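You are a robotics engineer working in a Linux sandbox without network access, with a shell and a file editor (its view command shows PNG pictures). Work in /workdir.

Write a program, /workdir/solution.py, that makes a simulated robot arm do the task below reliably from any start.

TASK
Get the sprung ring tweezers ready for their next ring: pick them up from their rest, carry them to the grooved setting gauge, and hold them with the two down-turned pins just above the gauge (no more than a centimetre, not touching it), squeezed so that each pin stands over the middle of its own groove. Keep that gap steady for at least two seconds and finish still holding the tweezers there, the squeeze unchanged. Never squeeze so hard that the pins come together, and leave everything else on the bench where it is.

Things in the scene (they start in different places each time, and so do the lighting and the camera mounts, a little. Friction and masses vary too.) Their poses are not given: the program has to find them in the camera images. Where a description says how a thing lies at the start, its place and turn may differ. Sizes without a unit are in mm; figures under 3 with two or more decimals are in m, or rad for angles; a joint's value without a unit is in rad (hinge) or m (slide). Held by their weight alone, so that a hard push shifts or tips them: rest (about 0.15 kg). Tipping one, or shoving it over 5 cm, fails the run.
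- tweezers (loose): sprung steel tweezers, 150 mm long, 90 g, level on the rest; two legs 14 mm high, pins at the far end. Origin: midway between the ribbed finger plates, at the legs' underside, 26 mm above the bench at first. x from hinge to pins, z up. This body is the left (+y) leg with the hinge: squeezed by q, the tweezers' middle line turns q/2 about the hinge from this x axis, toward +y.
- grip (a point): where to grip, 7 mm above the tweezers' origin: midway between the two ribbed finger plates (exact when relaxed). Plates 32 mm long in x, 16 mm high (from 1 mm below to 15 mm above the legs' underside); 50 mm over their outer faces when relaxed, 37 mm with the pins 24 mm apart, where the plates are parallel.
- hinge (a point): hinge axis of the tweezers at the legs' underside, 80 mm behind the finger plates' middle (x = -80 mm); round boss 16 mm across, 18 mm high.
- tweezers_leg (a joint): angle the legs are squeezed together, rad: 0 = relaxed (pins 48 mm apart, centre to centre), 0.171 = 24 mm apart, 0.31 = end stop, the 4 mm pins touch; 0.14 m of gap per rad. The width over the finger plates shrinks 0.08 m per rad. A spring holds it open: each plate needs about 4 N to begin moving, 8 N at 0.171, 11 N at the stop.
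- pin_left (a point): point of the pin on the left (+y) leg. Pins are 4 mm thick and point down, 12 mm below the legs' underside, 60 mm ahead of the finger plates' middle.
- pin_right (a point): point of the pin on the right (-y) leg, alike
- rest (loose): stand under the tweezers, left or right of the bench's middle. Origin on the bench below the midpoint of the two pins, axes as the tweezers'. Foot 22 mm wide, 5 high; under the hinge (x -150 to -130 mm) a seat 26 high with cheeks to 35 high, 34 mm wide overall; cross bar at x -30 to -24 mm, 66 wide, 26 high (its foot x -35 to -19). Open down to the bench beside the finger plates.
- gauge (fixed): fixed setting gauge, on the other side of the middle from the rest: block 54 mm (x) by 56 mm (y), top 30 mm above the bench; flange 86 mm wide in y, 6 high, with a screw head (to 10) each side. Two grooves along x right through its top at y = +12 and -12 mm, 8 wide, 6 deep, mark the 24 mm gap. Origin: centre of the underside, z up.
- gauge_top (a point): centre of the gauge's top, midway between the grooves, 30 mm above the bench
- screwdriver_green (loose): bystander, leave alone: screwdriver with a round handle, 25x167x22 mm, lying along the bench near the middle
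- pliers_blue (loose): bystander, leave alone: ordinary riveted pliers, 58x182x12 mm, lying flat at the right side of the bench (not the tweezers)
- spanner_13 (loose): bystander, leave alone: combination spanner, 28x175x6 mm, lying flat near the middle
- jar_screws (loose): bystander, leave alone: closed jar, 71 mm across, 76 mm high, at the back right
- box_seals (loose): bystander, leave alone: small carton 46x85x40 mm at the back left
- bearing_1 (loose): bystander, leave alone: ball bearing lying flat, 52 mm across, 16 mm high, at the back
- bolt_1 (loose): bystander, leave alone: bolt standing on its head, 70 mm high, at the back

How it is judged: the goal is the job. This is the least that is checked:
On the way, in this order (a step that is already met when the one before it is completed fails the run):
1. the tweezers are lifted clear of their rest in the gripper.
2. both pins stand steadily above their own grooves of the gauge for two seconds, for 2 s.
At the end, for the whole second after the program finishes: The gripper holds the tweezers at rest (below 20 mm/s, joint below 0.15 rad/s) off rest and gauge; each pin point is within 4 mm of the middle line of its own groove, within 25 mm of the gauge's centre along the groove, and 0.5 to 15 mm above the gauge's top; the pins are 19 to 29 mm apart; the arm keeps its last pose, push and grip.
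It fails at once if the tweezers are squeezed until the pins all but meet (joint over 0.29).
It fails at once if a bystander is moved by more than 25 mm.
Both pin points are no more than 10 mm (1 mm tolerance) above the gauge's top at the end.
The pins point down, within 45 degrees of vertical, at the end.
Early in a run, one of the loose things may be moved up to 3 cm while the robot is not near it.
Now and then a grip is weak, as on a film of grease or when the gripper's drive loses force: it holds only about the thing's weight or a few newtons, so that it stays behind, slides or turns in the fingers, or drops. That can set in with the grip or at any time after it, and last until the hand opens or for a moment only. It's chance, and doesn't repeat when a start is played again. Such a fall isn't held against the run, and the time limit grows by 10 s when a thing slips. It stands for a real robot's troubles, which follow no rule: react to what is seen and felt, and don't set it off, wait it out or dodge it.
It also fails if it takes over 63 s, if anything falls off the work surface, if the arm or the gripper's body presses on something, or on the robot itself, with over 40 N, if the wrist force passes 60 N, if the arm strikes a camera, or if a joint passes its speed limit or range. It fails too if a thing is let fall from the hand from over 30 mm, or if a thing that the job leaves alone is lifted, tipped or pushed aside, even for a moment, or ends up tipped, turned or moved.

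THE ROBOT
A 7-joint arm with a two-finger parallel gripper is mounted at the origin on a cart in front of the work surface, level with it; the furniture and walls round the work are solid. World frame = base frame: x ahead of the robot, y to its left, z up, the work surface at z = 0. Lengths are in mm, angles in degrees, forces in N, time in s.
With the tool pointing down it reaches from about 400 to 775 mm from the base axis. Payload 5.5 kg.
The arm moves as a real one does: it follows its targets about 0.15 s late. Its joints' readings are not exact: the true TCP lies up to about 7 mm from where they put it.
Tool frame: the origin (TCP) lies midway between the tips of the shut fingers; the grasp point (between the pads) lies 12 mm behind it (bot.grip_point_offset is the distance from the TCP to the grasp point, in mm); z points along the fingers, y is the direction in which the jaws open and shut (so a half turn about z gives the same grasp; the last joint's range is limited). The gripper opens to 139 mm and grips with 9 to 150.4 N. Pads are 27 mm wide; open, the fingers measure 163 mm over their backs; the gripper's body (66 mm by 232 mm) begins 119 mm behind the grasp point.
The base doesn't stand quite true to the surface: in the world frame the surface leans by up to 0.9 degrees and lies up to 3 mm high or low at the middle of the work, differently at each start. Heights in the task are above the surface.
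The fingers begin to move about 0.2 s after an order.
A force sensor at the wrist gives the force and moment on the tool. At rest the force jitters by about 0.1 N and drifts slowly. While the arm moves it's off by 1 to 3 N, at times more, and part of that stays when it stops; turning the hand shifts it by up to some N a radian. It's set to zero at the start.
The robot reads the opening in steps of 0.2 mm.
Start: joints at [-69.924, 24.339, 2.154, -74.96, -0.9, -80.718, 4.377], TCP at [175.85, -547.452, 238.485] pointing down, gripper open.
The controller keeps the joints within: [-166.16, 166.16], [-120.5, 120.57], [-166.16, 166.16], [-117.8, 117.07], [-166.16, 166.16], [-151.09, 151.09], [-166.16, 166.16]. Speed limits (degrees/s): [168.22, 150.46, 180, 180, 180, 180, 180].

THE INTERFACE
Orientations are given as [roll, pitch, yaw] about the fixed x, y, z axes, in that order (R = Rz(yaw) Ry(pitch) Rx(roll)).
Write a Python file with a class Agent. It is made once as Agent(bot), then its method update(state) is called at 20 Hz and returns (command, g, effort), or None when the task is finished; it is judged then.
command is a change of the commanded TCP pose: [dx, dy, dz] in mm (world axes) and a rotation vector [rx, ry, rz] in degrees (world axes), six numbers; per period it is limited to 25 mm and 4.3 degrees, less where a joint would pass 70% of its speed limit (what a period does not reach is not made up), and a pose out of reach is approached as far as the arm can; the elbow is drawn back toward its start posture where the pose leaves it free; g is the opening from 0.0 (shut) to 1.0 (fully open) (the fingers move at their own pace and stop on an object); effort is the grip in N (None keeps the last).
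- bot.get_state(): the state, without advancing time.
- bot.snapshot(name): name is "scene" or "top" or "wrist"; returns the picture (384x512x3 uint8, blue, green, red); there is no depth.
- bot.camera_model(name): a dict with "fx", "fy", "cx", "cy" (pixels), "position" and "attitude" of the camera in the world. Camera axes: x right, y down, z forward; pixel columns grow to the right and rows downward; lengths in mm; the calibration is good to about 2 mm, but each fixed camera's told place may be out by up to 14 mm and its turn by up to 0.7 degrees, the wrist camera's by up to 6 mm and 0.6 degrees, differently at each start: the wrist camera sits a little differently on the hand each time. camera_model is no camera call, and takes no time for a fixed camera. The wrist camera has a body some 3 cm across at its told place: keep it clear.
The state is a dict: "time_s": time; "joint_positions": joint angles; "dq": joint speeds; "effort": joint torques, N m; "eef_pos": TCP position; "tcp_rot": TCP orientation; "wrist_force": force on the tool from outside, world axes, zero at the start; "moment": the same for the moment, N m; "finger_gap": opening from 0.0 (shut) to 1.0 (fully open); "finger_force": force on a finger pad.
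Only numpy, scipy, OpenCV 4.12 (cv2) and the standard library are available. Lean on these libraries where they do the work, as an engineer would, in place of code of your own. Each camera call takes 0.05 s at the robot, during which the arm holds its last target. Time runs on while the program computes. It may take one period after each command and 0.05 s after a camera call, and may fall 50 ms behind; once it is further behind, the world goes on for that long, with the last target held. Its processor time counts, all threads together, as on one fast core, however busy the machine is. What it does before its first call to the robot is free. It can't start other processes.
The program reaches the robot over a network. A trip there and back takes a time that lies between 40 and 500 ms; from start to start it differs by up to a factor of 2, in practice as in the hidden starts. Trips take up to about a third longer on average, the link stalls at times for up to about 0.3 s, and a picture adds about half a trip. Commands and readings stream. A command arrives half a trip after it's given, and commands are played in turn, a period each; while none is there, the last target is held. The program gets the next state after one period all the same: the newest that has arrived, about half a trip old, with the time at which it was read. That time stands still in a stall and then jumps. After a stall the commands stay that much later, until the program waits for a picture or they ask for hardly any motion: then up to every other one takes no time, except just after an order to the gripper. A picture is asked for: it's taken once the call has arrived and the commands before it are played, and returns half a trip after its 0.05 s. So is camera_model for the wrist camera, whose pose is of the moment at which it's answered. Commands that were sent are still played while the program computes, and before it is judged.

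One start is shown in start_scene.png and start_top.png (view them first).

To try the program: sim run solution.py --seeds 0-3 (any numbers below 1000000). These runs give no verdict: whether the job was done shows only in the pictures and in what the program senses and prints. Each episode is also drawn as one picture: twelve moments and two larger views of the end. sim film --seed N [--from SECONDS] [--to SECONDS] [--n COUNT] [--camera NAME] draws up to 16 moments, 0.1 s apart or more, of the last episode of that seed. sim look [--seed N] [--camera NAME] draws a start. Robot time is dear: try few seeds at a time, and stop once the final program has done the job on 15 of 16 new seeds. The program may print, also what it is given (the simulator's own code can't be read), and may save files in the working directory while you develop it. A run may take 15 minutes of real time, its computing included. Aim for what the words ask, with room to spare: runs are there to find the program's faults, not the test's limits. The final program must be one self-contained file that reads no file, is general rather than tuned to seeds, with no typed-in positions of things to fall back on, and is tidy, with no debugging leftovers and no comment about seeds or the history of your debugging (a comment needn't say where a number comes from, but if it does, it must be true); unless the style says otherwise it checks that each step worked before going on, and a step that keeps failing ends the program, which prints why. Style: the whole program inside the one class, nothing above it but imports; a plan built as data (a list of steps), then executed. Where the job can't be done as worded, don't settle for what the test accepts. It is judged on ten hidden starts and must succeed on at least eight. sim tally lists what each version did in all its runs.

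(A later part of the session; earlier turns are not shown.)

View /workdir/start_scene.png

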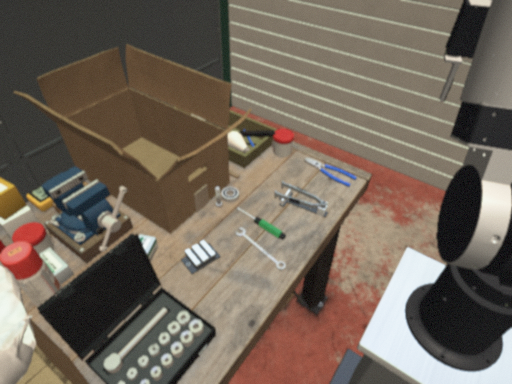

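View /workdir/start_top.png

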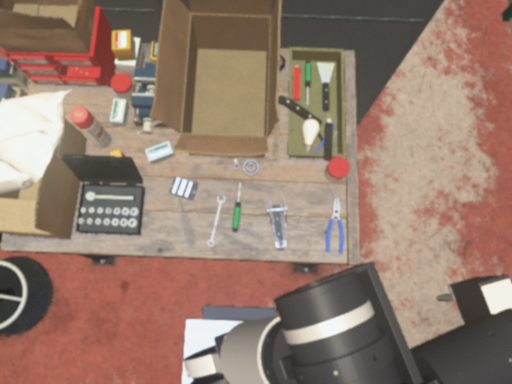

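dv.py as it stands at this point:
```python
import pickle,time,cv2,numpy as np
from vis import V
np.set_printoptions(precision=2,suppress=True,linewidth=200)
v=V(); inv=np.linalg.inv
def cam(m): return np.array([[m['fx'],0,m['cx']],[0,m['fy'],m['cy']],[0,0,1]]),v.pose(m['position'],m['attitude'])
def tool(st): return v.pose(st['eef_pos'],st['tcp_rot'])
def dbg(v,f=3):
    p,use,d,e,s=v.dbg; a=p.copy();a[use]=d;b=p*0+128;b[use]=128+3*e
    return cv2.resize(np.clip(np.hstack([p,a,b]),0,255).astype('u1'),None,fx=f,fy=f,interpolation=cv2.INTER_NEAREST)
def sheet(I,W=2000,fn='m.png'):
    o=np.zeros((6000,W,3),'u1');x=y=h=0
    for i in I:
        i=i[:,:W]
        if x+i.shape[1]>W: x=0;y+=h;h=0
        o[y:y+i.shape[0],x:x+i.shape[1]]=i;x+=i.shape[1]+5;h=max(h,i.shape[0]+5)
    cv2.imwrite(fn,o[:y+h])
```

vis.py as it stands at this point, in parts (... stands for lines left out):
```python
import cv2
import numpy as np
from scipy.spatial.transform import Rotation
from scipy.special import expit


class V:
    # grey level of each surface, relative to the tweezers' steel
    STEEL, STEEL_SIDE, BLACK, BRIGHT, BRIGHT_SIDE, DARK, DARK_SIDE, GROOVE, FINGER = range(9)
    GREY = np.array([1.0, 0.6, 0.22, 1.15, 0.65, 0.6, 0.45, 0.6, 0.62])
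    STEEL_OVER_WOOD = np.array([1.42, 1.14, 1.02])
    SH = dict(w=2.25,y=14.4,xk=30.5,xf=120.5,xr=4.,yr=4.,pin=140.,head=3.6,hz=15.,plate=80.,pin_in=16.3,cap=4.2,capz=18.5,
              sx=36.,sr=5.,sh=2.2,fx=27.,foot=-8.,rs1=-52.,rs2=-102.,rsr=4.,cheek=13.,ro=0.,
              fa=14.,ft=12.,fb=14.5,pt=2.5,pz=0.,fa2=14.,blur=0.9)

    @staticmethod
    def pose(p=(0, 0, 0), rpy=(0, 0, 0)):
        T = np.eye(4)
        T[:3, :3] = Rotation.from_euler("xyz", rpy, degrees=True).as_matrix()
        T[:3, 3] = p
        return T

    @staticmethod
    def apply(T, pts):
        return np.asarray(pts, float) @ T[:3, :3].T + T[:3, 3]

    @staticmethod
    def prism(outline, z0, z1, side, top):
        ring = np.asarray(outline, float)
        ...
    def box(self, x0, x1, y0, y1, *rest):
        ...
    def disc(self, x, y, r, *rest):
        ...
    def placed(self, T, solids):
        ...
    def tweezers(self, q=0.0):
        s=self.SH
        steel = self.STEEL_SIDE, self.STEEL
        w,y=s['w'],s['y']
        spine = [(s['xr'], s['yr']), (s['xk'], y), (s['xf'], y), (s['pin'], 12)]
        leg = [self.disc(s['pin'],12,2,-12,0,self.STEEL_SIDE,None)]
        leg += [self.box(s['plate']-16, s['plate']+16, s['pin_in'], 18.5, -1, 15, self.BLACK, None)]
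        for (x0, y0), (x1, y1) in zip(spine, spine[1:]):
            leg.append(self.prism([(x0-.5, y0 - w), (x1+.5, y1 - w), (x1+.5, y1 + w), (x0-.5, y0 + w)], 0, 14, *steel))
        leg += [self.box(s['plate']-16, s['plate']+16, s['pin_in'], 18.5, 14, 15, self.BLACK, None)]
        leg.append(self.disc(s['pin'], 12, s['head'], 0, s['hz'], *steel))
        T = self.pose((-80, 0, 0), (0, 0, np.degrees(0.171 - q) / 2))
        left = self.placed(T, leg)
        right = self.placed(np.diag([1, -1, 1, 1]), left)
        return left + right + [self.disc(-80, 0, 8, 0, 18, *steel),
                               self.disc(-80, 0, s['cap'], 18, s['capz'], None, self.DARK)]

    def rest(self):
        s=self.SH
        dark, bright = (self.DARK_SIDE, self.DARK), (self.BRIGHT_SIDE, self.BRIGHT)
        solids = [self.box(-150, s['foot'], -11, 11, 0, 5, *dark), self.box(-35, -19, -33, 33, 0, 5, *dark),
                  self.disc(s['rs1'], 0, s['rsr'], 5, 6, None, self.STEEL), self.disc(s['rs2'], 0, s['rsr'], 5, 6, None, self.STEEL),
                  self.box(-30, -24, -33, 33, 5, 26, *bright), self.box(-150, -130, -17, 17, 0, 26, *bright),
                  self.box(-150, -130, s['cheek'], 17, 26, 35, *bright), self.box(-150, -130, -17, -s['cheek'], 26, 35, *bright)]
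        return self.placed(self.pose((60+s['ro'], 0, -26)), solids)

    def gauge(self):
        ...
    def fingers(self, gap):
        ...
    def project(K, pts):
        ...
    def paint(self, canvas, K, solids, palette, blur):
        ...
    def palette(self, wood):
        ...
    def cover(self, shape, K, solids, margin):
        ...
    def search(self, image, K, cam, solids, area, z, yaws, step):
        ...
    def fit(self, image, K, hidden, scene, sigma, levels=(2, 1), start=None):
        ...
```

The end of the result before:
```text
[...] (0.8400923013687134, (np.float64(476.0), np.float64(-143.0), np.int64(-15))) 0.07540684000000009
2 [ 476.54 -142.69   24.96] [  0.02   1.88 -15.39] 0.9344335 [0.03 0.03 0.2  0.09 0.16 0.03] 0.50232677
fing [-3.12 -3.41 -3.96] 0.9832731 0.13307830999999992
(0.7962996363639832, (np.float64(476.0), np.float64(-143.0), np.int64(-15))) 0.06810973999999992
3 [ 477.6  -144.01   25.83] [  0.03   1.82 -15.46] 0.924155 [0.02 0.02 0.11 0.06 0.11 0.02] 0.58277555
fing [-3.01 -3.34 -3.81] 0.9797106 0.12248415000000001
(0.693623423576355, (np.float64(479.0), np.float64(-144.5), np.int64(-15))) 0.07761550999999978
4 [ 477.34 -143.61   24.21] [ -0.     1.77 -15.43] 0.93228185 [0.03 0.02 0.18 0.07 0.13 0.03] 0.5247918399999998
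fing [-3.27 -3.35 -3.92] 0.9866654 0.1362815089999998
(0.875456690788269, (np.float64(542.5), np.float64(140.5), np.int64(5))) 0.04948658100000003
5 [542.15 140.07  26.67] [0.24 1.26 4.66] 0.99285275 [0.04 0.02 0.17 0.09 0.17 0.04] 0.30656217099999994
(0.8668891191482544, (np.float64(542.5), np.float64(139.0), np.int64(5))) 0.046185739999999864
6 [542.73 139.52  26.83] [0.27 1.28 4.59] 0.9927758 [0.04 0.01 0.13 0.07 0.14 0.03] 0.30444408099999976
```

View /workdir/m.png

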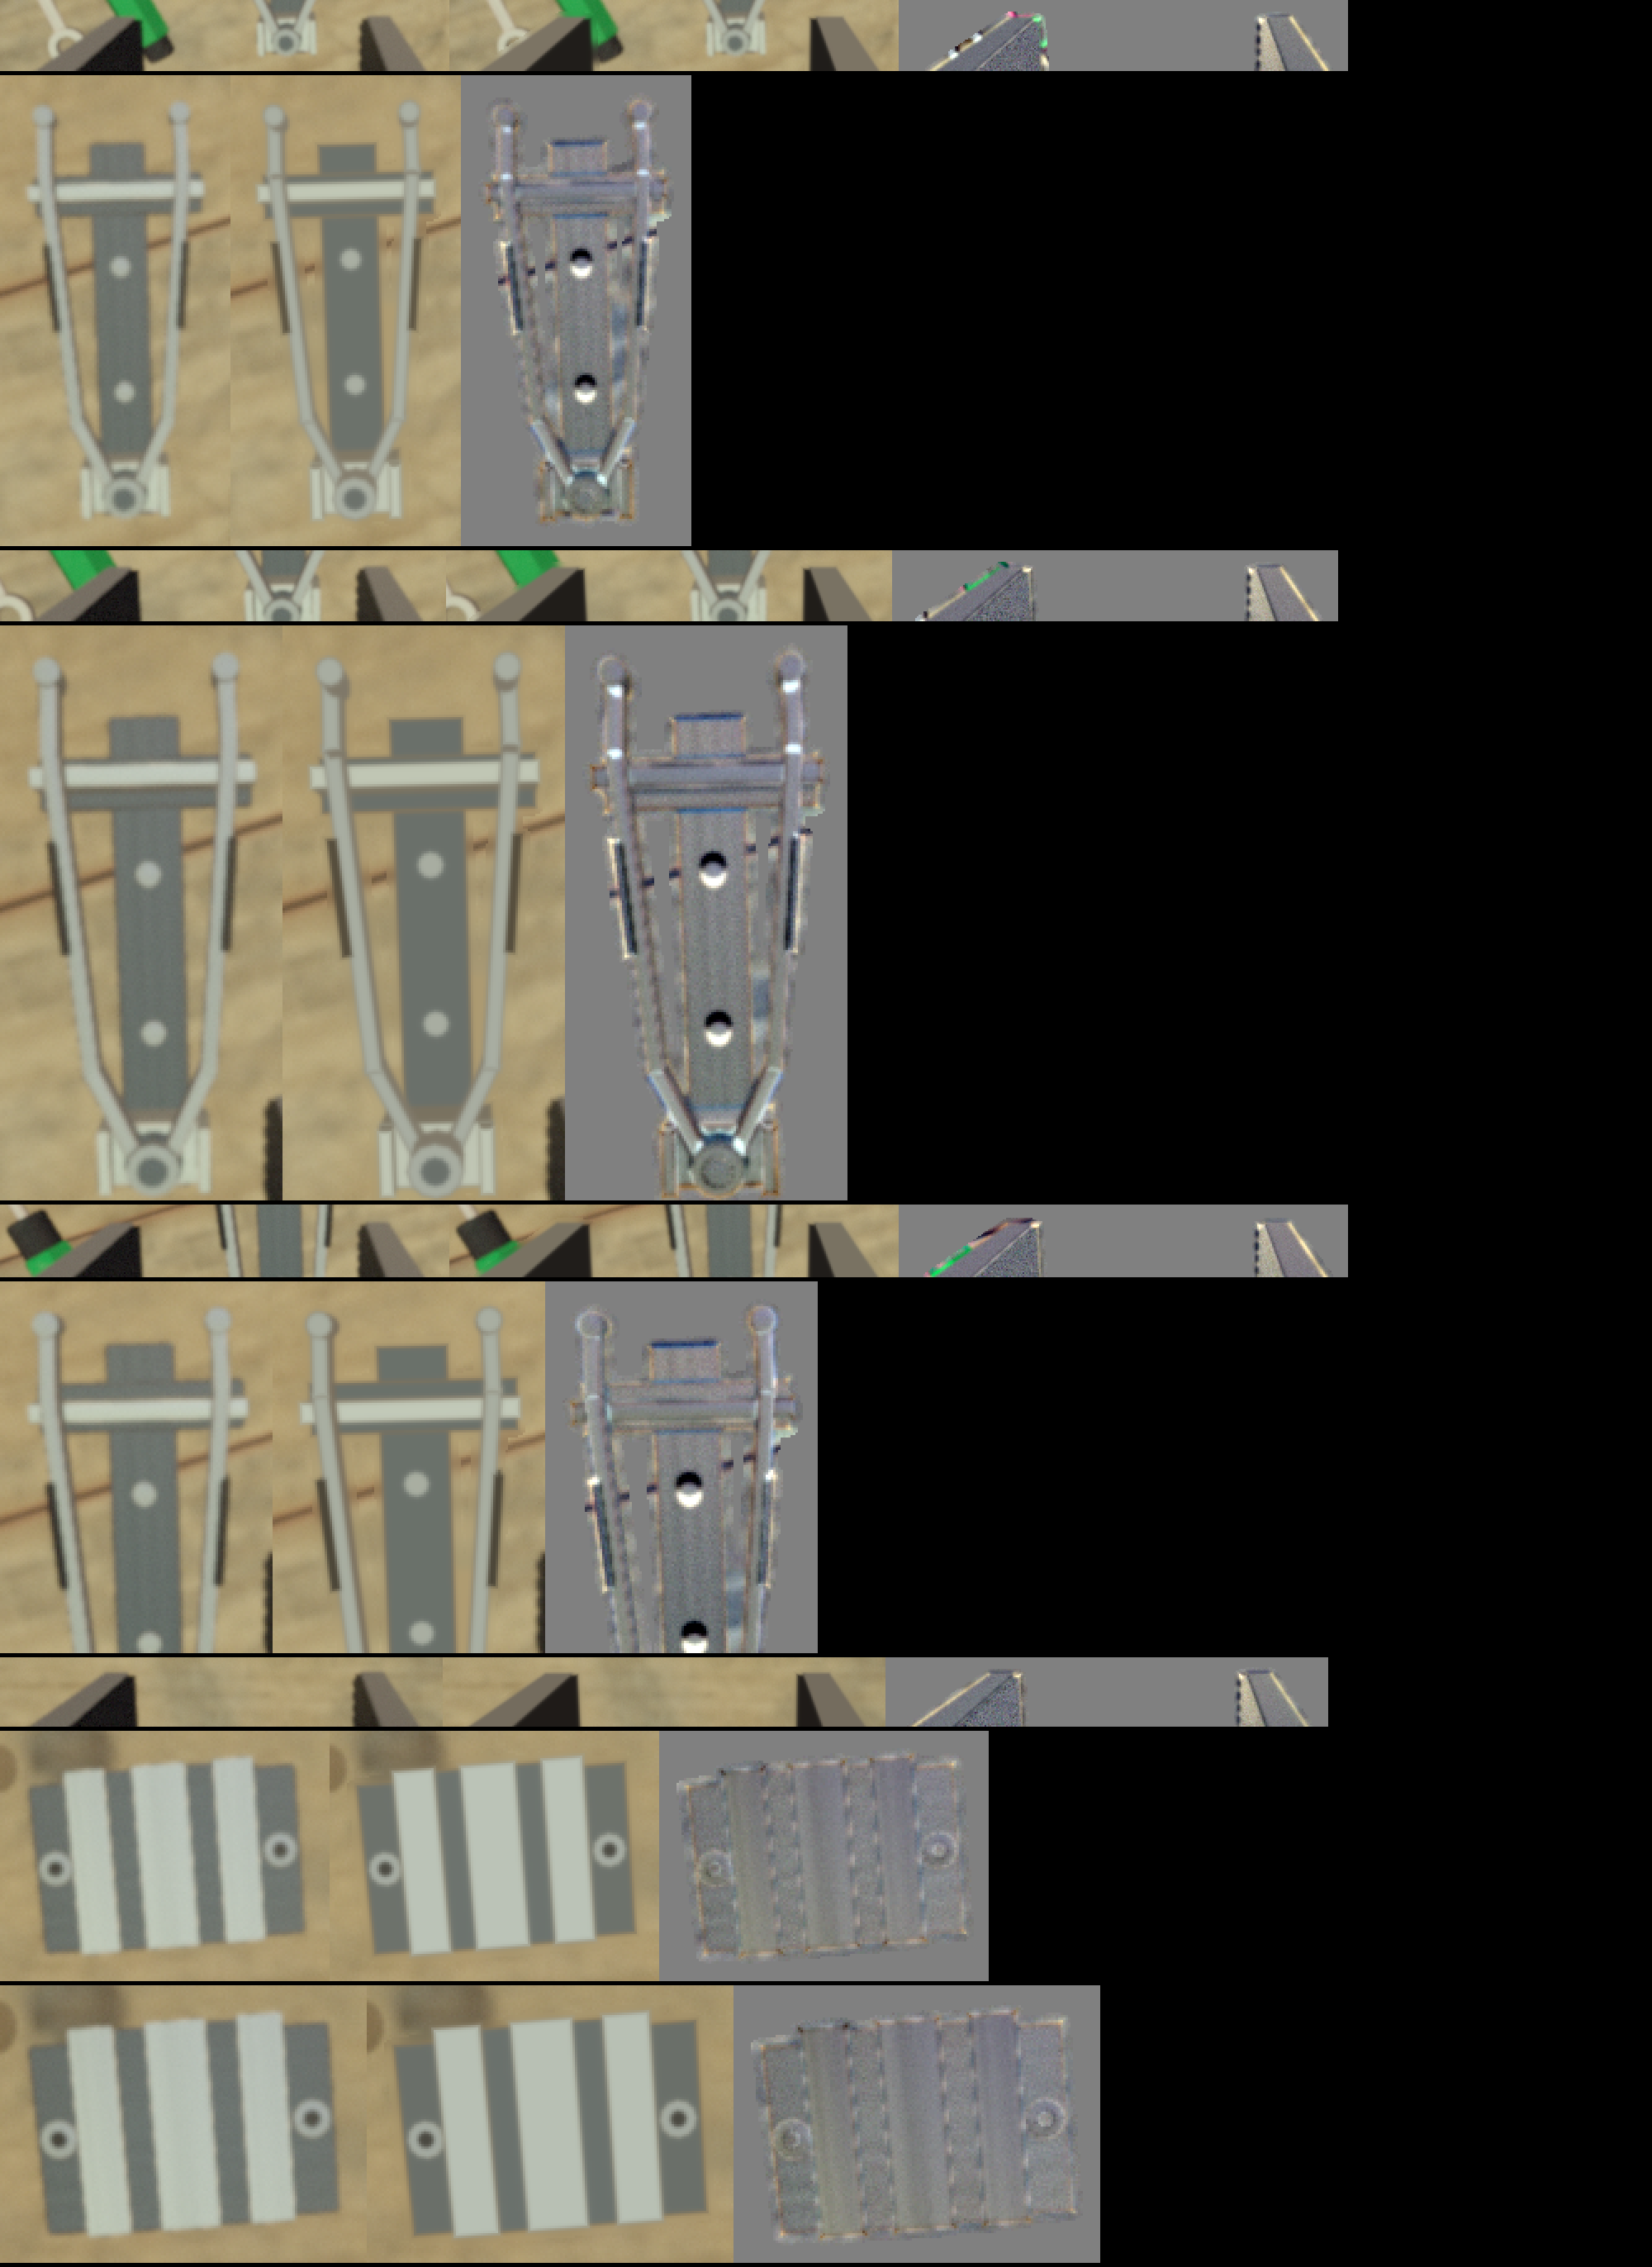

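```bash
cd /workdir; python3 - <<'E'
s=open('vis.py').read()
a=s.index("        leg = [self.disc(s['pin'],12,2");b=s.index("    def rest(self)")
s=s[:a]+'''        bars = [[(x0 - 1, y0 - w), (x1, y1 - w), (x1, y1 + w), (x0 - 1, y0 + w)] for (x0, y0), (x1, y1) in zip(spine, spine[1:])]
        w0=s['w0']
        bars[0]=[(s['xr'],s['yr']-w0),(s['xk']+s['d1'],y-w),(s['xk']+s['d2'],y+w),(s['xr'],s['yr']+w0)]
        plate = s['plate']-16, s['plate']+16, s['pin_in'], s['pout']
        leg = [self.disc(s['pin'], 12, 2, -12, 0, self.STEEL_SIDE, None), self.disc(s['pin'], 12, s['head'], s['h0'], 14, self.STEEL_SIDE, None),
               self.box(*plate, -1, 15, self.BLACK, None),
               *[self.prism(bar, 0, 14, self.STEEL_SIDE, None) for bar in bars],
               *[self.prism(bar, 14, 14, None, self.STEEL) for bar in bars],
               self.disc(s['pin'], 12, s['head'], 14, s['hz'], *steel)]
        T = self.pose((-80, 0, 0), (0, 0, np.degrees(0.171 - q) / 2))
        left = self.placed(T, leg)
        right = self.placed(np.diag([1, -1, 1, 1]), left)
        return [self.disc(-80, 0, 8, 0, 14, self.STEEL_SIDE, None), *left, *right, self.disc(-80, 0, 8, 14, 18, *steel),
                               self.disc(-80, 0, s['cap'], 18, s['capz'], None, self.DARK)]

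'''+s[b:]
s=s.replace("SH = dict(","SH = dict(w0=2.6,d1=0.,d2=0.,pout=18.5,h0=0.,").replace("rs1=-52.,rs2=-102.","rs1=-55.,rs2=-105.").replace("foot=-8.","foot=-7.")
open('vis.py','w').write(s)
E
cat > t4.py <<'E'
from dv import *
S,L=pickle.load(open('d/p1.pkl','rb'))
I=[]
def run(i,keys,build,sig,hidrow=None):
    _,im,m,st=S[i];K,C=cam(m);T=tool(st);gap=st['finger_gap']*139;M=inv(C)@T
    hid=np.zeros(im.shape[:2],bool);hid[(hidrow or 253):]=1
    if not hidrow: hid|=v.cover(im.shape,K,v.placed(M@v.pose((-3.1,-3.4,-3.9)),v.fingers(gap)),4)
    base=dict(v.SH);n=len(sig)
    def scene(x):
        v.SH={**base,**{k:base[k]+d for k,d in zip(keys,x[n:])}}
        return build(x[:n],C,M,gap)
    x,q=v.fit(im,K,hid,scene,sig+[1.5]*len(keys),(1,1,1));print(i,x[:n],q,{k:round(float(v.SH[k]),2) for k in keys});I.append(dbg(v));v.SH=base
for i,p in ((2,(476.54,-142.69,25)),(3,(477.6,-144,25.8)),(4,(477.3,-143.6,25))):
    run(i,'w w0 d1 d2 y xk xf yr pin head hz h0 plate pin_in pout cap foot rs1 rs2 rsr cheek ro'.split(),lambda x,C,M,g:v.placed(inv(C)@v.pose(p,(0,0,-15.4))@v.pose(x[:3],x[3:]),v.rest()+v.tweezers()),[10,10,10,2,2,5])
for i in (5,6):
    run(i,'sx sr sh fx'.split(),lambda x,C,M,g:v.placed(inv(C)@v.pose((542.4,139.8,26.7),(0,0,4.6))@v.pose(x[:3],x[3:]),v.gauge()),[10,10,10,2,2,5])
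for i in (5,6):
    run(i,'fa ft fb pt pz fa2'.split(),lambda x,C,M,g:v.placed(M@v.pose(x+[-3.1,-3.4,-3.9]),v.fingers(g)),[5,5,5],246)
sheet(I)
E
OMP_NUM_THREADS=1 python3 t4.py
```

View /workdir/m.png

```text
2 [-0.56  0.09 -1.75  0.15  2.35  0.05] 0.9508436 {'w': 2.32, 'w0': 2.43, 'd1': 1.3, 'd2': -1.02, 'y': 14.51, 'xk': 29.37, 'xf': 121.81, 'yr': 4.72, 'pin': 140.85, 'head': 3.66, 'hz': 15.57, 'h0': 0.19, 'plate': 80.13, 'pin_in': 15.32, 'pout': 17.79, 'cap': 4.4, 'foot': -7.11, 'rs1': -54.92, 'rs2': -105.2, 'rsr': 4.01, 'cheek': 13.23, 'ro': 0.66}
3 [-0.65  0.09 -1.77  0.15  2.3  -0.03] 0.94198096 {'w': 2.35, 'w0': 2.55, 'd1': 1.28, 'd2': -0.91, 'y': 14.58, 'xk': 29.71, 'xf': 122.6, 'yr': 4.9, 'pin': 141.09, 'head': 3.69, 'hz': 15.67, 'h0': 0.57, 'plate': 80.57, 'pin_in': 15.89, 'pout': 18.02, 'cap': 4.48, 'foot': -7.04, 'rs1': -54.87, 'rs2': -105.34, 'rsr': 4.01, 'cheek': 13.21, 'ro': 0.86}
4 [-0.33  0.33 -7.34  0.04  1.46 -0.04] 0.94483906 {'w': 2.31, 'w0': 2.6, 'd1': 0.0, 'd2': 0.0, 'y': 15.13, 'xk': 30.5, 'xf': 123.19, 'yr': 4.0, 'pin': 140.82, 'head': 3.53, 'hz': 17.63, 'h0': 1.05, 'plate': 78.37, 'pin_in': 15.25, 'pout': 18.74, 'cap': 4.2, 'foot': -6.89, 'rs1': -55.92, 'rs2': -107.62, 'rsr': 4.12, 'cheek': 13.0, 'ro': -0.22}
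5 [-0.21  0.29 -0.16  0.21  1.36  0.06] 0.99313444 {'sx': 36.09, 'sr': 5.3, 'sh': 2.13, 'fx': 27.03}
6 [ 0.32 -0.3  -0.01  0.26  1.37 -0.01] 0.9930446 {'sx': 36.12, 'sr': 5.26, 'sh': 2.22, 'fx': 27.06}
5 [-0.3   0.01 -0.56] 0.9913924 {'fa': 14.51, 'ft': 10.65, 'fb': 13.7, 'pt': 2.76, 'pz': 0.73, 'fa2': 14.21}
6 [  6.49   2.3  -24.27] 0.97179383 {'fa': 13.47, 'ft': 10.47, 'fb': 12.42, 'pt': 2.44, 'pz': -3.93, 'fa2': 13.33}
```

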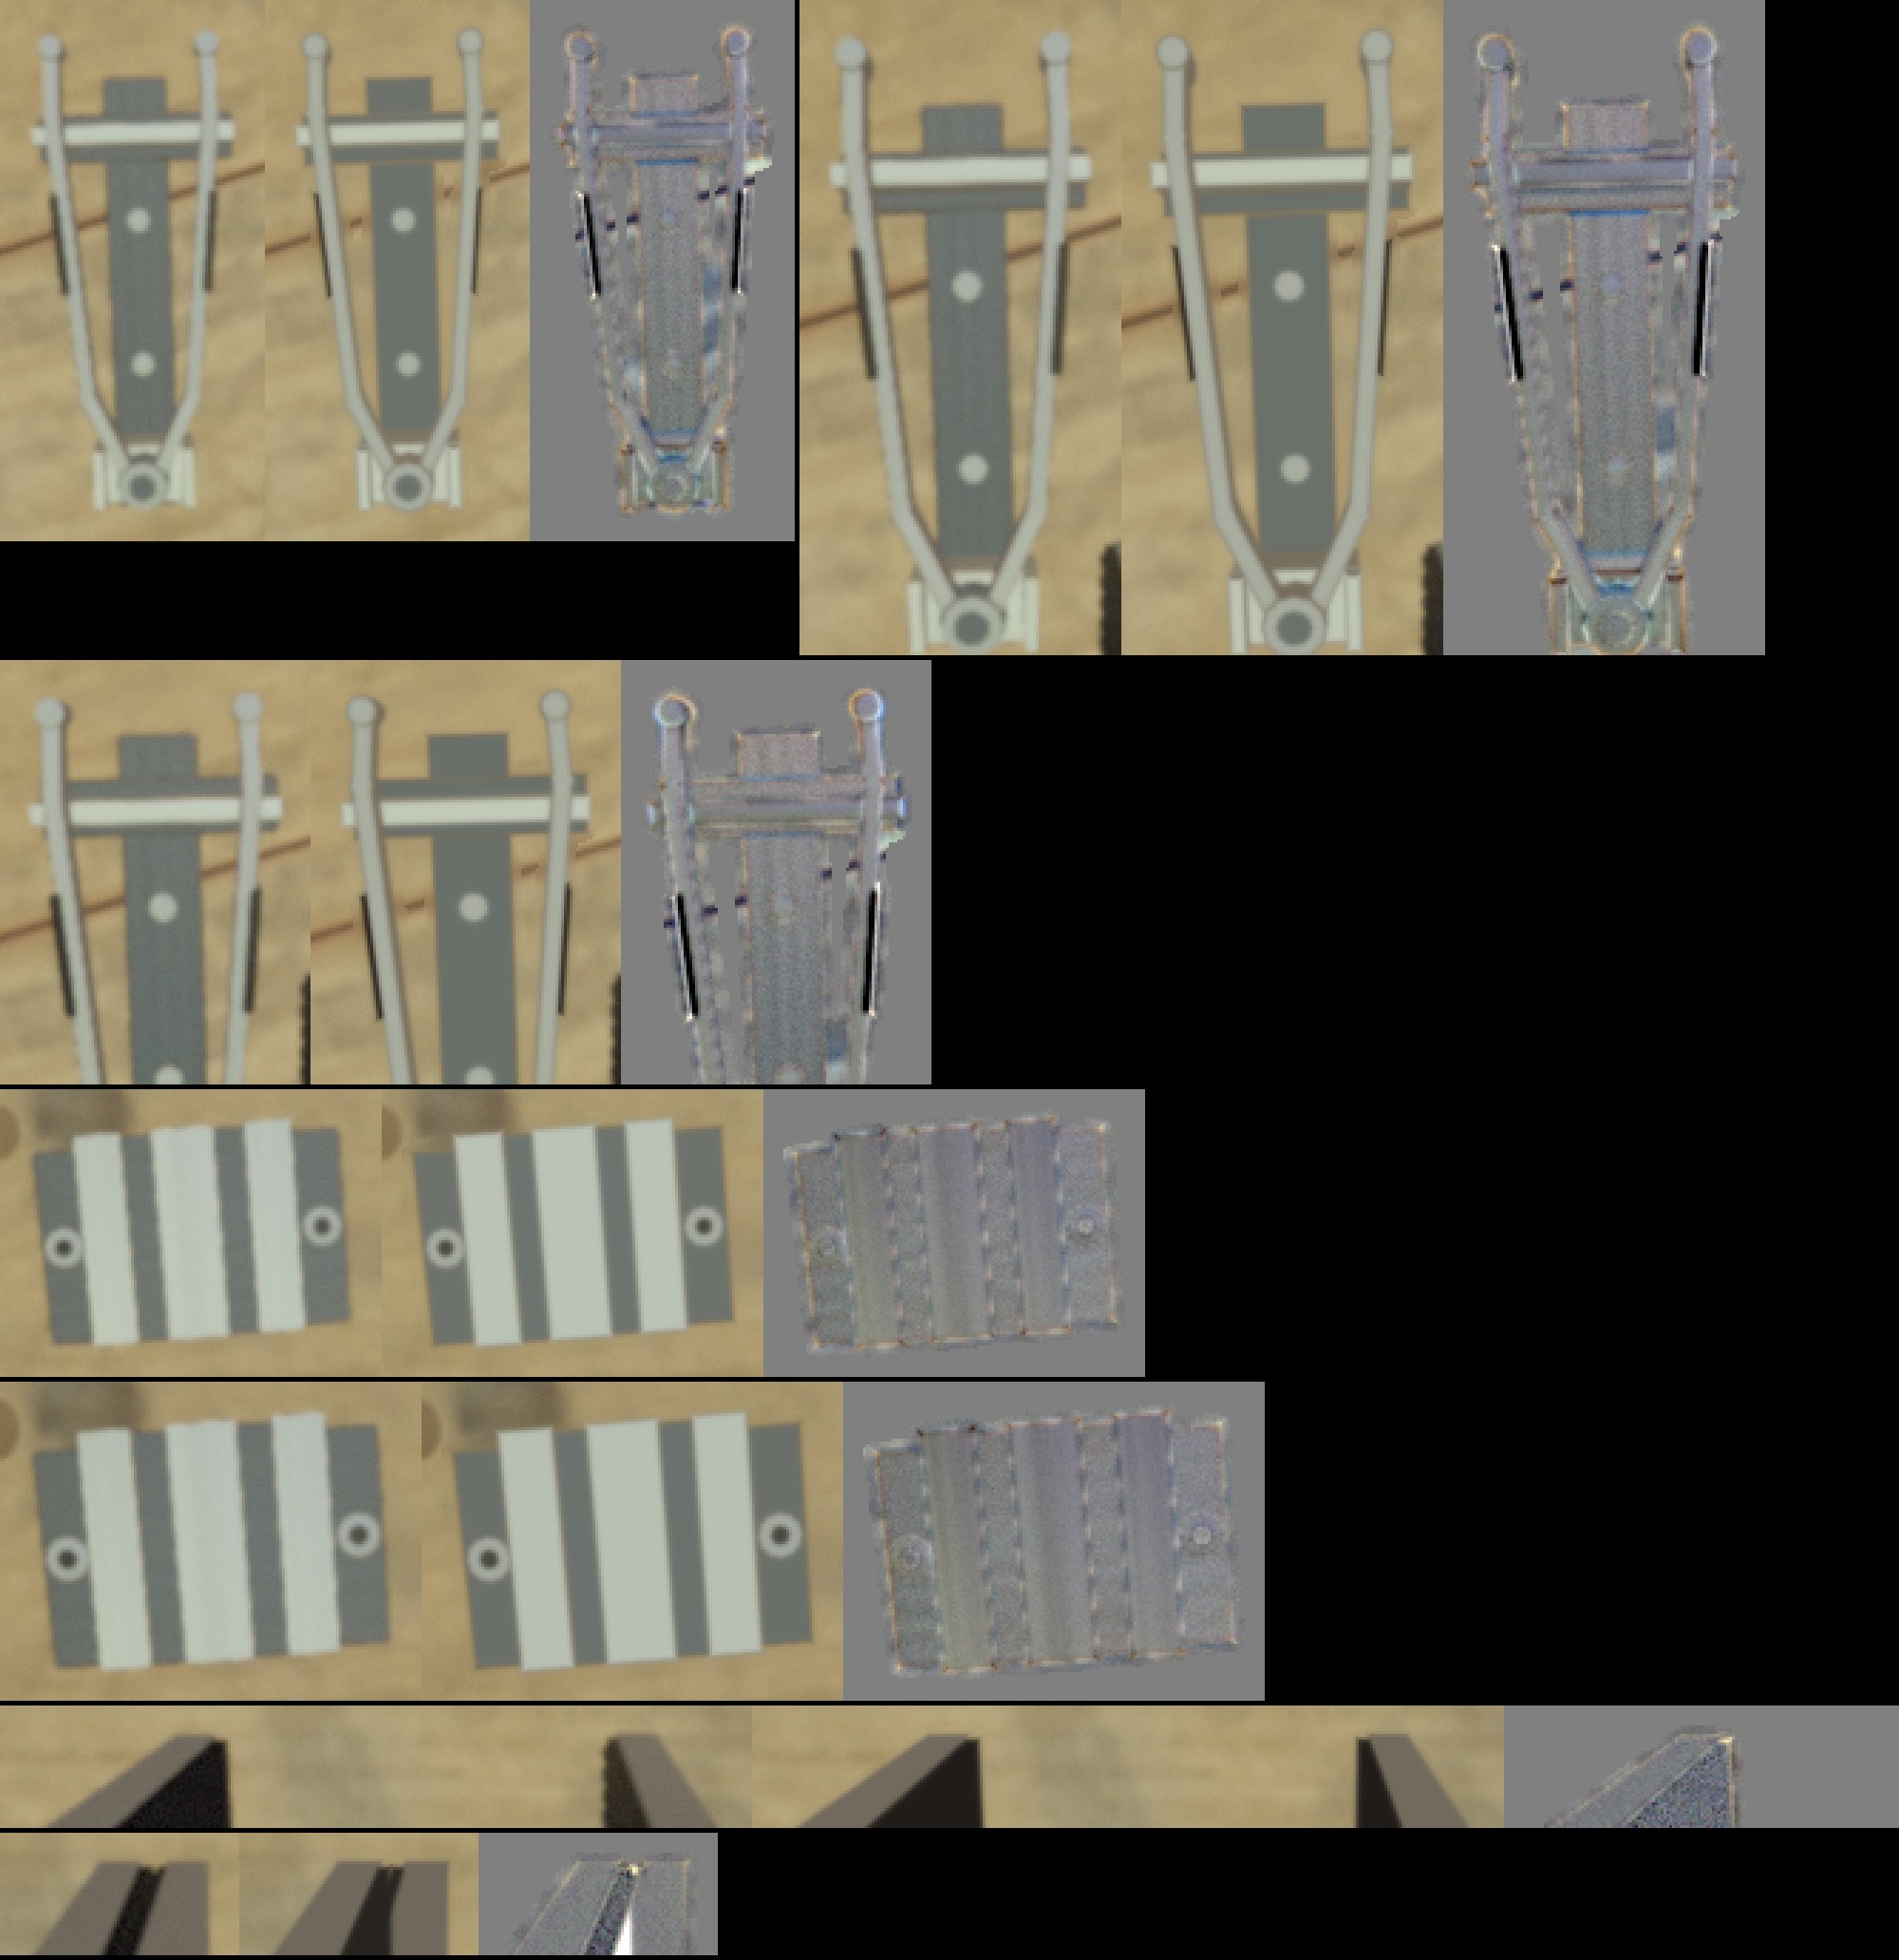

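```bash
cd /workdir; python3 - <<'E'
s=open('vis.py').read()
s=s.replace("""               self.disc(s['pin'], 12, s['head'], 14, s['hz'], *steel)]""","""               self.box(*plate, 14, 15, None, self.BLACK),
               self.disc(s['pin'], 12, s['head'], 14, s['hz'], *steel)]""")
s=s.replace("SH = dict(","SH = dict(",1).replace("    @staticmethod\n    def pose","    SH.update(w=2.3,w0=2.5,d1=1.3,d2=-1,y=14.5,xk=29.5,xf=122.5,yr=4.8,pin=141.2,head=3.7,hz=15.,cap=4.45,sr=5.25,fa=14.5,ft=10.7,fb=13.7,pt=2.7,fa2=14.3,pz=0.)\n\n    @staticmethod\n    def pose",1)
open('vis.py','w').write(s)
E
OMP_NUM_THREADS=1 python3 t4.py
cat base.py > p2.py; cat >> p2.py <<'E'
    name='p2'
    def main(s):
        s.g=70/139
        c,sn=np.cos(np.radians(-15.4)),np.sin(np.radians(-15.4))
        g=np.array([477.5+3.1*c+3.4*sn,-143.9+3.1*sn-3.4*c,25.3-4])
        X=np.array([c,sn,0]);Z=np.array([0,0,1.])
        yield from s.move(g-60*X+70*Z,-15.4,pitch=8); yield from s.shot()
        yield from s.move(g+30*Z,-15.4); yield from s.shot()
        yield from s.move(g-3*Z,-15.4,v=60); yield from s.shot()
        s.eff=15
        for w in np.linspace(70,37,20):
            s.g=w/139; yield from s.wait(1)
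        yield from s.wait(5); yield from s.shot()
        yield from s.move(g+25*Z,-15.4,v=60); yield from s.shot()
        yield from s.move(g+80*Z,-15.4); yield from s.shot()
        c,sn=np.cos(np.radians(4.6)),np.sin(np.radians(4.6));X=np.array([c,sn,0])
        G=np.array([542.7+3.1*c+3.4*sn,139.5+3.1*sn-3.4*c,26.8-4])-66*X+9*Z
        yield from s.move(G-35*X+65*Z,4.6); yield from s.shot()
        yield from s.move(G+18*Z,4.6); yield from s.shot()
        yield from s.move(G+5*Z,4.6); yield from s.shot()
        yield from s.wait(40); yield from s.shot()
        yield from s.move(G+5*Z+[0,6,0],4.6); yield from s.shot()
        for k in range(90):
            s.p[2]-=0.1; yield np.array([0,0,-0.1,0,0,0])
            if k%3==0: print(round(s.st['eef_pos'][2]-G[2],2),s.st['wrist_force'].round(2),s.st['moment'].round(3))
        yield from s.shot()
        yield from s.move(G+18*Z,4.6); yield from s.shot()
E
sim run p2.py --seeds 1; python3 - <<'E'
import pickle,cv2,numpy as np
S,L=pickle.load(open('/workdir/d/p2.pkl','rb'))
I=[cv2.resize(s[1][30:270,130:310],None,fx=2.2,fy=2.2,interpolation=cv2.INTER_CUBIC) for s in S]
while len(I)%5:I.append(I[0]*0)
cv2.imwrite('/workdir/m.png',np.vstack([np.hstack(I[i:i+5]) for i in range(0,len(I),5)]))
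t0=None
for st,p,g in L:
    if g*139<69.9 and t0 is None:t0=st['time_s']
    if t0 and st['time_s']<t0+2.2: print(round(st['time_s'],2),round(g*139,1),round(st['finger_gap']*139,2),round(st['finger_force'],2),st['wrist_force'].round(2))
E
```

View /workdir/m.png

```text
2 [-0.55  0.07 -1.66  0.15  2.25  0.04] 0.9740455 {'w': 2.34, 'w0': 2.3, 'd1': 1.19, 'd2': -0.98, 'y': 14.64, 'xk': 29.7, 'xf': 122.4, 'yr': 4.75, 'pin': 140.78, 'head': 3.59, 'hz': 15.93, 'h0': 0.08, 'plate': 80.2, 'pin_in': 15.77, 'pout': 18.07, 'cap': 4.54, 'foot': -7.14, 'rs1': -54.93, 'rs2': -105.21, 'rsr': 3.92, 'cheek': 13.2, 'ro': 0.84}
3 [-0.66  0.07 -1.68  0.14  2.22 -0.04] 0.9791387 {'w': 2.33, 'w0': 2.48, 'd1': 0.89, 'd2': -0.88, 'y': 14.66, 'xk': 30.23, 'xf': 122.81, 'yr': 4.93, 'pin': 140.97, 'head': 3.64, 'hz': 16.07, 'h0': 0.34, 'plate': 80.49, 'pin_in': 15.77, 'pout': 18.15, 'cap': 4.6, 'foot': -7.07, 'rs1': -54.87, 'rs2': -105.34, 'rsr': 3.93, 'cheek': 13.2, 'ro': 1.04}
4 [-1.58  0.18 -4.92  0.08  1.55 -0.04] 0.9808623 {'w': 2.37, 'w0': 2.5, 'd1': 1.3, 'd2': -1.0, 'y': 14.99, 'xk': 29.5, 'xf': 124.01, 'yr': 4.8, 'pin': 141.88, 'head': 3.62, 'hz': 17.73, 'h0': 1.03, 'plate': 80.23, 'pin_in': 16.16, 'pout': 18.5, 'cap': 4.45, 'foot': -6.99, 'rs1': -55.69, 'rs2': -106.99, 'rsr': 4.0, 'cheek': 13.0, 'ro': 1.44}
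5 [-0.21  0.29 -0.15  0.21  1.37  0.06] 0.993138 {'sx': 36.08, 'sr': 5.38, 'sh': 2.11, 'fx': 27.02}
6 [ 0.32 -0.3  -0.01  0.26  1.37 -0.01] 0.9930528 {'sx': 36.11, 'sr': 5.35, 'sh': 2.2, 'fx': 27.06}
5 [-0.28  0.04 -0.8 ] 0.99126524 {'fa': 14.58, 'ft': 10.56, 'fb': 13.63, 'pt': 2.76, 'pz': 0.9, 'fa2': 14.27}
6 [  6.53   2.34 -24.66] 0.9713937 {'fa': 13.52, 'ft': 10.44, 'fb': 12.26, 'pt': 2.44, 'pz': -3.7, 'fa2': 13.59}
seed 1: ran (27.59 s)
  peaks (forces smoothed over 0.04 s; joint_speed as a share of its limit): {'wrist_N': 3.28, 'joint_speed': 0.22}
  printed:
    0 wrist 3.35 3.71 [ 421.7 -132.1   91.3] [ 421.9 -132.2   91.6] [ -19.4   21.8    8.4 -103.1   -2.9  -63.3    5.6] 70.0 [ 2.9  5.1 -1. ] [-0.044 -0.306  0.087] 0.0
    1 wrist 4.56 4.9 [ 479.6 -148.    51.3] [ 479.5 -148.    51.9] [ -16.    25.1    4.1 -104.7   -2.3  -50.2    4.5] 70.0 [2.2 5.  0.1] [0.03  0.021 0.088] 0.0
    2 wrist 6.1 6.42 [ 479.6 -148.    18.3] [ 479.5 -148.1   18.6] [ -13.4   28.7    0.6 -105.4   -0.4  -45.8    2.8] 70.0 [ 1.9  5.1 -0. ] [ 0.013 -0.01   0.07 ] 0.0
    3 wrist 8.07 8.43 [ 479.6 -148.    18.3] [ 479.5 -148.1   18.7] [ -11.4   29.4   -2.1 -104.6    1.4  -46.     1.2] 37.2 [2.4 4.9 0.9] [ 0.025 -0.064  0.076] 7.231360673904419
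    4 wrist 9.47 9.78 [ 479.6 -148.    46.3] [ 479.5 -148.1   46.8] [ -10.6   27.3   -3.1 -102.8    1.9  -49.9    0.8] 37.2 [ 2.1  5.1 -0.7] [ 0.015 -0.01   0.095] 7.286539301276207
    5 wrist 10.66 10.99 [ 479.6 -148.   101.3] [ 479.3 -148.2  101.4] [-10.3  23.3  -3.6 -99.2   1.6 -57.5   1. ] 37.2 [ 2.6  4.9 -1. ] [ 0.006 -0.026  0.1  ] 7.2865647822618484
    6 wrist 13.04 13.39 [445.4 128.3  96.8] [445.4 128.1  97.2] [  19.9   18.5    0.9 -106.9   -0.4  -54.6   16.4] 37.2 [ 1.9  6.9 -0.9] [ 0.016 -0.005  0.105] 7.286204248666763
    7 wrist 14.24 14.59 [480.3 131.1  49.8] [480.8 131.2  51.4] [  19.8   25.7   -0.3 -104.2    0.2  -49.9   14.8] 37.2 [ 1.6  7.  -1.1] [0.029 0.024 0.123] 7.286739349365234
    8 wrist 15.44 15.78 [480.3 131.1  36.8] [480.1 131.   37.2] [  20.8   27.3   -1.7 -104.5    1.   -48.2   14. ] 37.2 [ 1.7  6.8 -1.3] [0.025 0.001 0.12 ] 7.286130040884018
    9 wrist 18.18 18.59 [480.3 131.1  36.8] [480.2 131.   37.2] [  22.4   27.9   -3.9 -103.8    2.4  -48.4   12.8] 37.2 [ 1.5  6.9 -0.9] [ 0.028 -0.007  0.104] 7.2861360758543015
    10 wrist 19.43 19.78 [480.3 137.1  36.8] [480.2 136.9  37.2] [  23.2   28.1   -4.2 -103.4    2.6  -48.5   13.2] 37.2 [ 1.9  6.4 -0.9] [0.012 0.011 0.127] 7.28639155626297
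    5.36 [ 1.89  6.5  -1.02] [0.005 0.006 0.115]
    5.41 [ 1.75  6.52 -0.91] [ 0.014 -0.007  0.114]
    5.2 [ 1.65  6.65 -0.87] [0.028 0.006 0.117]
    4.83 [ 1.66  6.63 -1.11] [ 0.005 -0.002  0.108]
    4.53 [ 1.95  6.86 -1.3 ] [ 0.017 -0.005  0.11 ]
    4.23 [ 1.9   6.34 -0.96] [ 0.009 -0.021  0.107]
    3.94 [ 1.79  6.41 -0.8 ] [ 0.01  -0.007  0.117]
    3.7 [ 1.65  6.21 -0.91] [ 0.016 -0.02   0.109]
    3.38 [ 1.83  6.51 -0.87] [-0.    -0.005  0.097]
    3.13 [ 1.85  6.39 -1.09] [ 0.02  -0.015  0.114]
    2.82 [ 1.94  6.56 -0.93] [ 0.011 -0.005  0.139]
    2.52 [ 1.72  6.53 -0.82] [ 0.018 -0.003  0.127]
    2.31 [1.54 6.45 0.83] [ 0.022 -0.004  0.132]
    2.01 [1.69 6.71 0.89] [ 0.012 -0.005  0.106]
    1.73 [1.55 6.66 0.81] [ 0.017 -0.007  0.115]
    1.44 [1.71 6.69 0.76] [ 0.025 -0.022  0.108]
    1.04 [2.11 6.89 0.76] [ 0.079 -0.133  0.122]
    0.71 [1.94 6.87 0.89] [ 0.109 -0.157  0.123]
    0.39 [1.75 6.89 0.94] [ 0.113 -0.08   0.135]
    0.06 [1.61 6.89 1.14] [ 0.096 -0.022  0.12 ]
    -0.22 [1.59 6.8  1.04] [ 0.038 -0.017  0.143]
    -0.55 [1.65 6.83 1.23] [ 0.019 -0.025  0.118]
    -0.84 [1.38 6.88 0.94] [-0.019 -0.011  0.114]
    -1.15 [1.41 7.02 1.19] [ 0.005 -0.018  0.119]
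    -1.42 [1.53 6.99 1.1 ] [ 0.011 -0.015  0.122]
    -1.76 [1.33 7.01 1.1 ] [ 0.019 -0.024  0.113]
    -2.03 [1.5  6.92 0.93] [ 0.033 -0.025  0.129]
    -2.28 [1.53 6.92 0.99] [ 0.022 -0.018  0.11 ]
    -2.61 [1.79 6.95 0.86] [ 0.01  -0.019  0.12 ]
    -2.96 [1.5  6.82 1.12] [ 0.022 -0.013  0.116]
    11 wrist 24.68 25.03 [480.3 137.1  27.8] [480.1 137.   28.2] [  23.9   29.2   -5.1 -103.6    3.4  -47.4   12.5] 37.2 [1.9 7.  0.7] [ 0.068 -0.096  0.13 ] 7.235772013664246
    12 wrist 25.87 26.2 [480.3 131.1  49.8] [480.2 130.9  50.2] [  23.5   27.2   -5.4 -102.6    3.2  -50.3   12.1] 37.2 [ 2.   6.9 -1.1] [0.02  0.004 0.106] 7.233629822731018
seed 1 drawn, picture: /workdir/pics/film_3_1.png
1 run
6.52 68.3 70.02 0.0 [1.87 5.03 0.03]
6.58 66.5 70.02 0.0 [1.75 5.25 0.24]
6.63 64.8 70.02 0.0 [2.1  5.01 0.12]
6.67 63.1 70.02 0.0 [1.99 4.98 0.1 ]
6.73 61.3 70.02 0.0 [1.95 4.95 0.19]
6.75 59.6 70.02 0.0 [2.1  5.12 0.13]
6.83 57.8 68.57 0.0 [2.01 5.14 0.03]
6.88 56.1 66.57 0.0 [2.14 5.24 0.04]
6.92 54.4 65.66 0.0 [ 1.91  5.28 -0.09]
6.97 52.6 63.49 0.0 [2.   5.22 0.12]
7.02 50.9 62.22 0.0 [2.29 5.14 0.15]
7.08 49.2 60.04 0.0 [2.25 5.1  0.23]
7.12 47.4 58.77 0.0 [2.12 5.22 0.18]
7.17 45.7 56.96 0.0 [2.21 5.15 0.13]
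7.22 43.9 55.32 0.0 [2.25 4.99 0.05]
7.28 42.2 53.51 0.02 [2.32 4.87 0.1 ]
7.33 40.5 51.88 3.98 [2.3  4.95 0.17]
7.35 38.7 50.79 4.23 [2.21 4.95 0.19]
7.42 37.0 48.43 4.64 [2.25 5.   0.19]
7.48 37.0 46.25 5.13 [2.27 5.04 0.2 ]
7.53 37.0 44.99 5.31 [2.24 5.08 0.19]
7.57 37.0 43.53 5.62 [2.2  5.07 0.28]
7.62 37.0 41.54 5.99 [2.33 5.18 0.29]
7.67 37.0 39.72 6.35 [2.33 5.08 0.29]
7.72 37.0 38.09 6.78 [2.39 5.13 0.34]
7.78 37.0 37.55 7.02 [2.38 5.13 0.43]
7.83 37.0 37.37 7.22 [2.37 5.22 0.48]
7.86 37.0 37.19 7.3 [2.42 5.08 0.36]
7.93 37.0 37.19 7.36 [2.44 5.15 0.48]
7.97 37.0 37.19 7.37 [2.46 5.11 0.35]
8.0 37.0 37.19 7.38 [2.42 5.17 0.46]
8.07 37.0 37.19 7.36 [2.44 5.13 0.42]
8.43 37.0 37.19 7.23 [2.38 4.92 0.89]
8.47 37.0 37.19 7.23 [2.48 4.89 0.68]
8.53 37.0 37.19 7.26 [2.4  4.99 0.61]
8.57 37.0 37.19 7.28 [ 2.25  5.02 -0.11]
8.62 37.0 37.19 7.29 [ 2.25  5.18 -0.79]
8.68 37.0 37.19 7.29 [ 2.09  4.91 -1.13]
```

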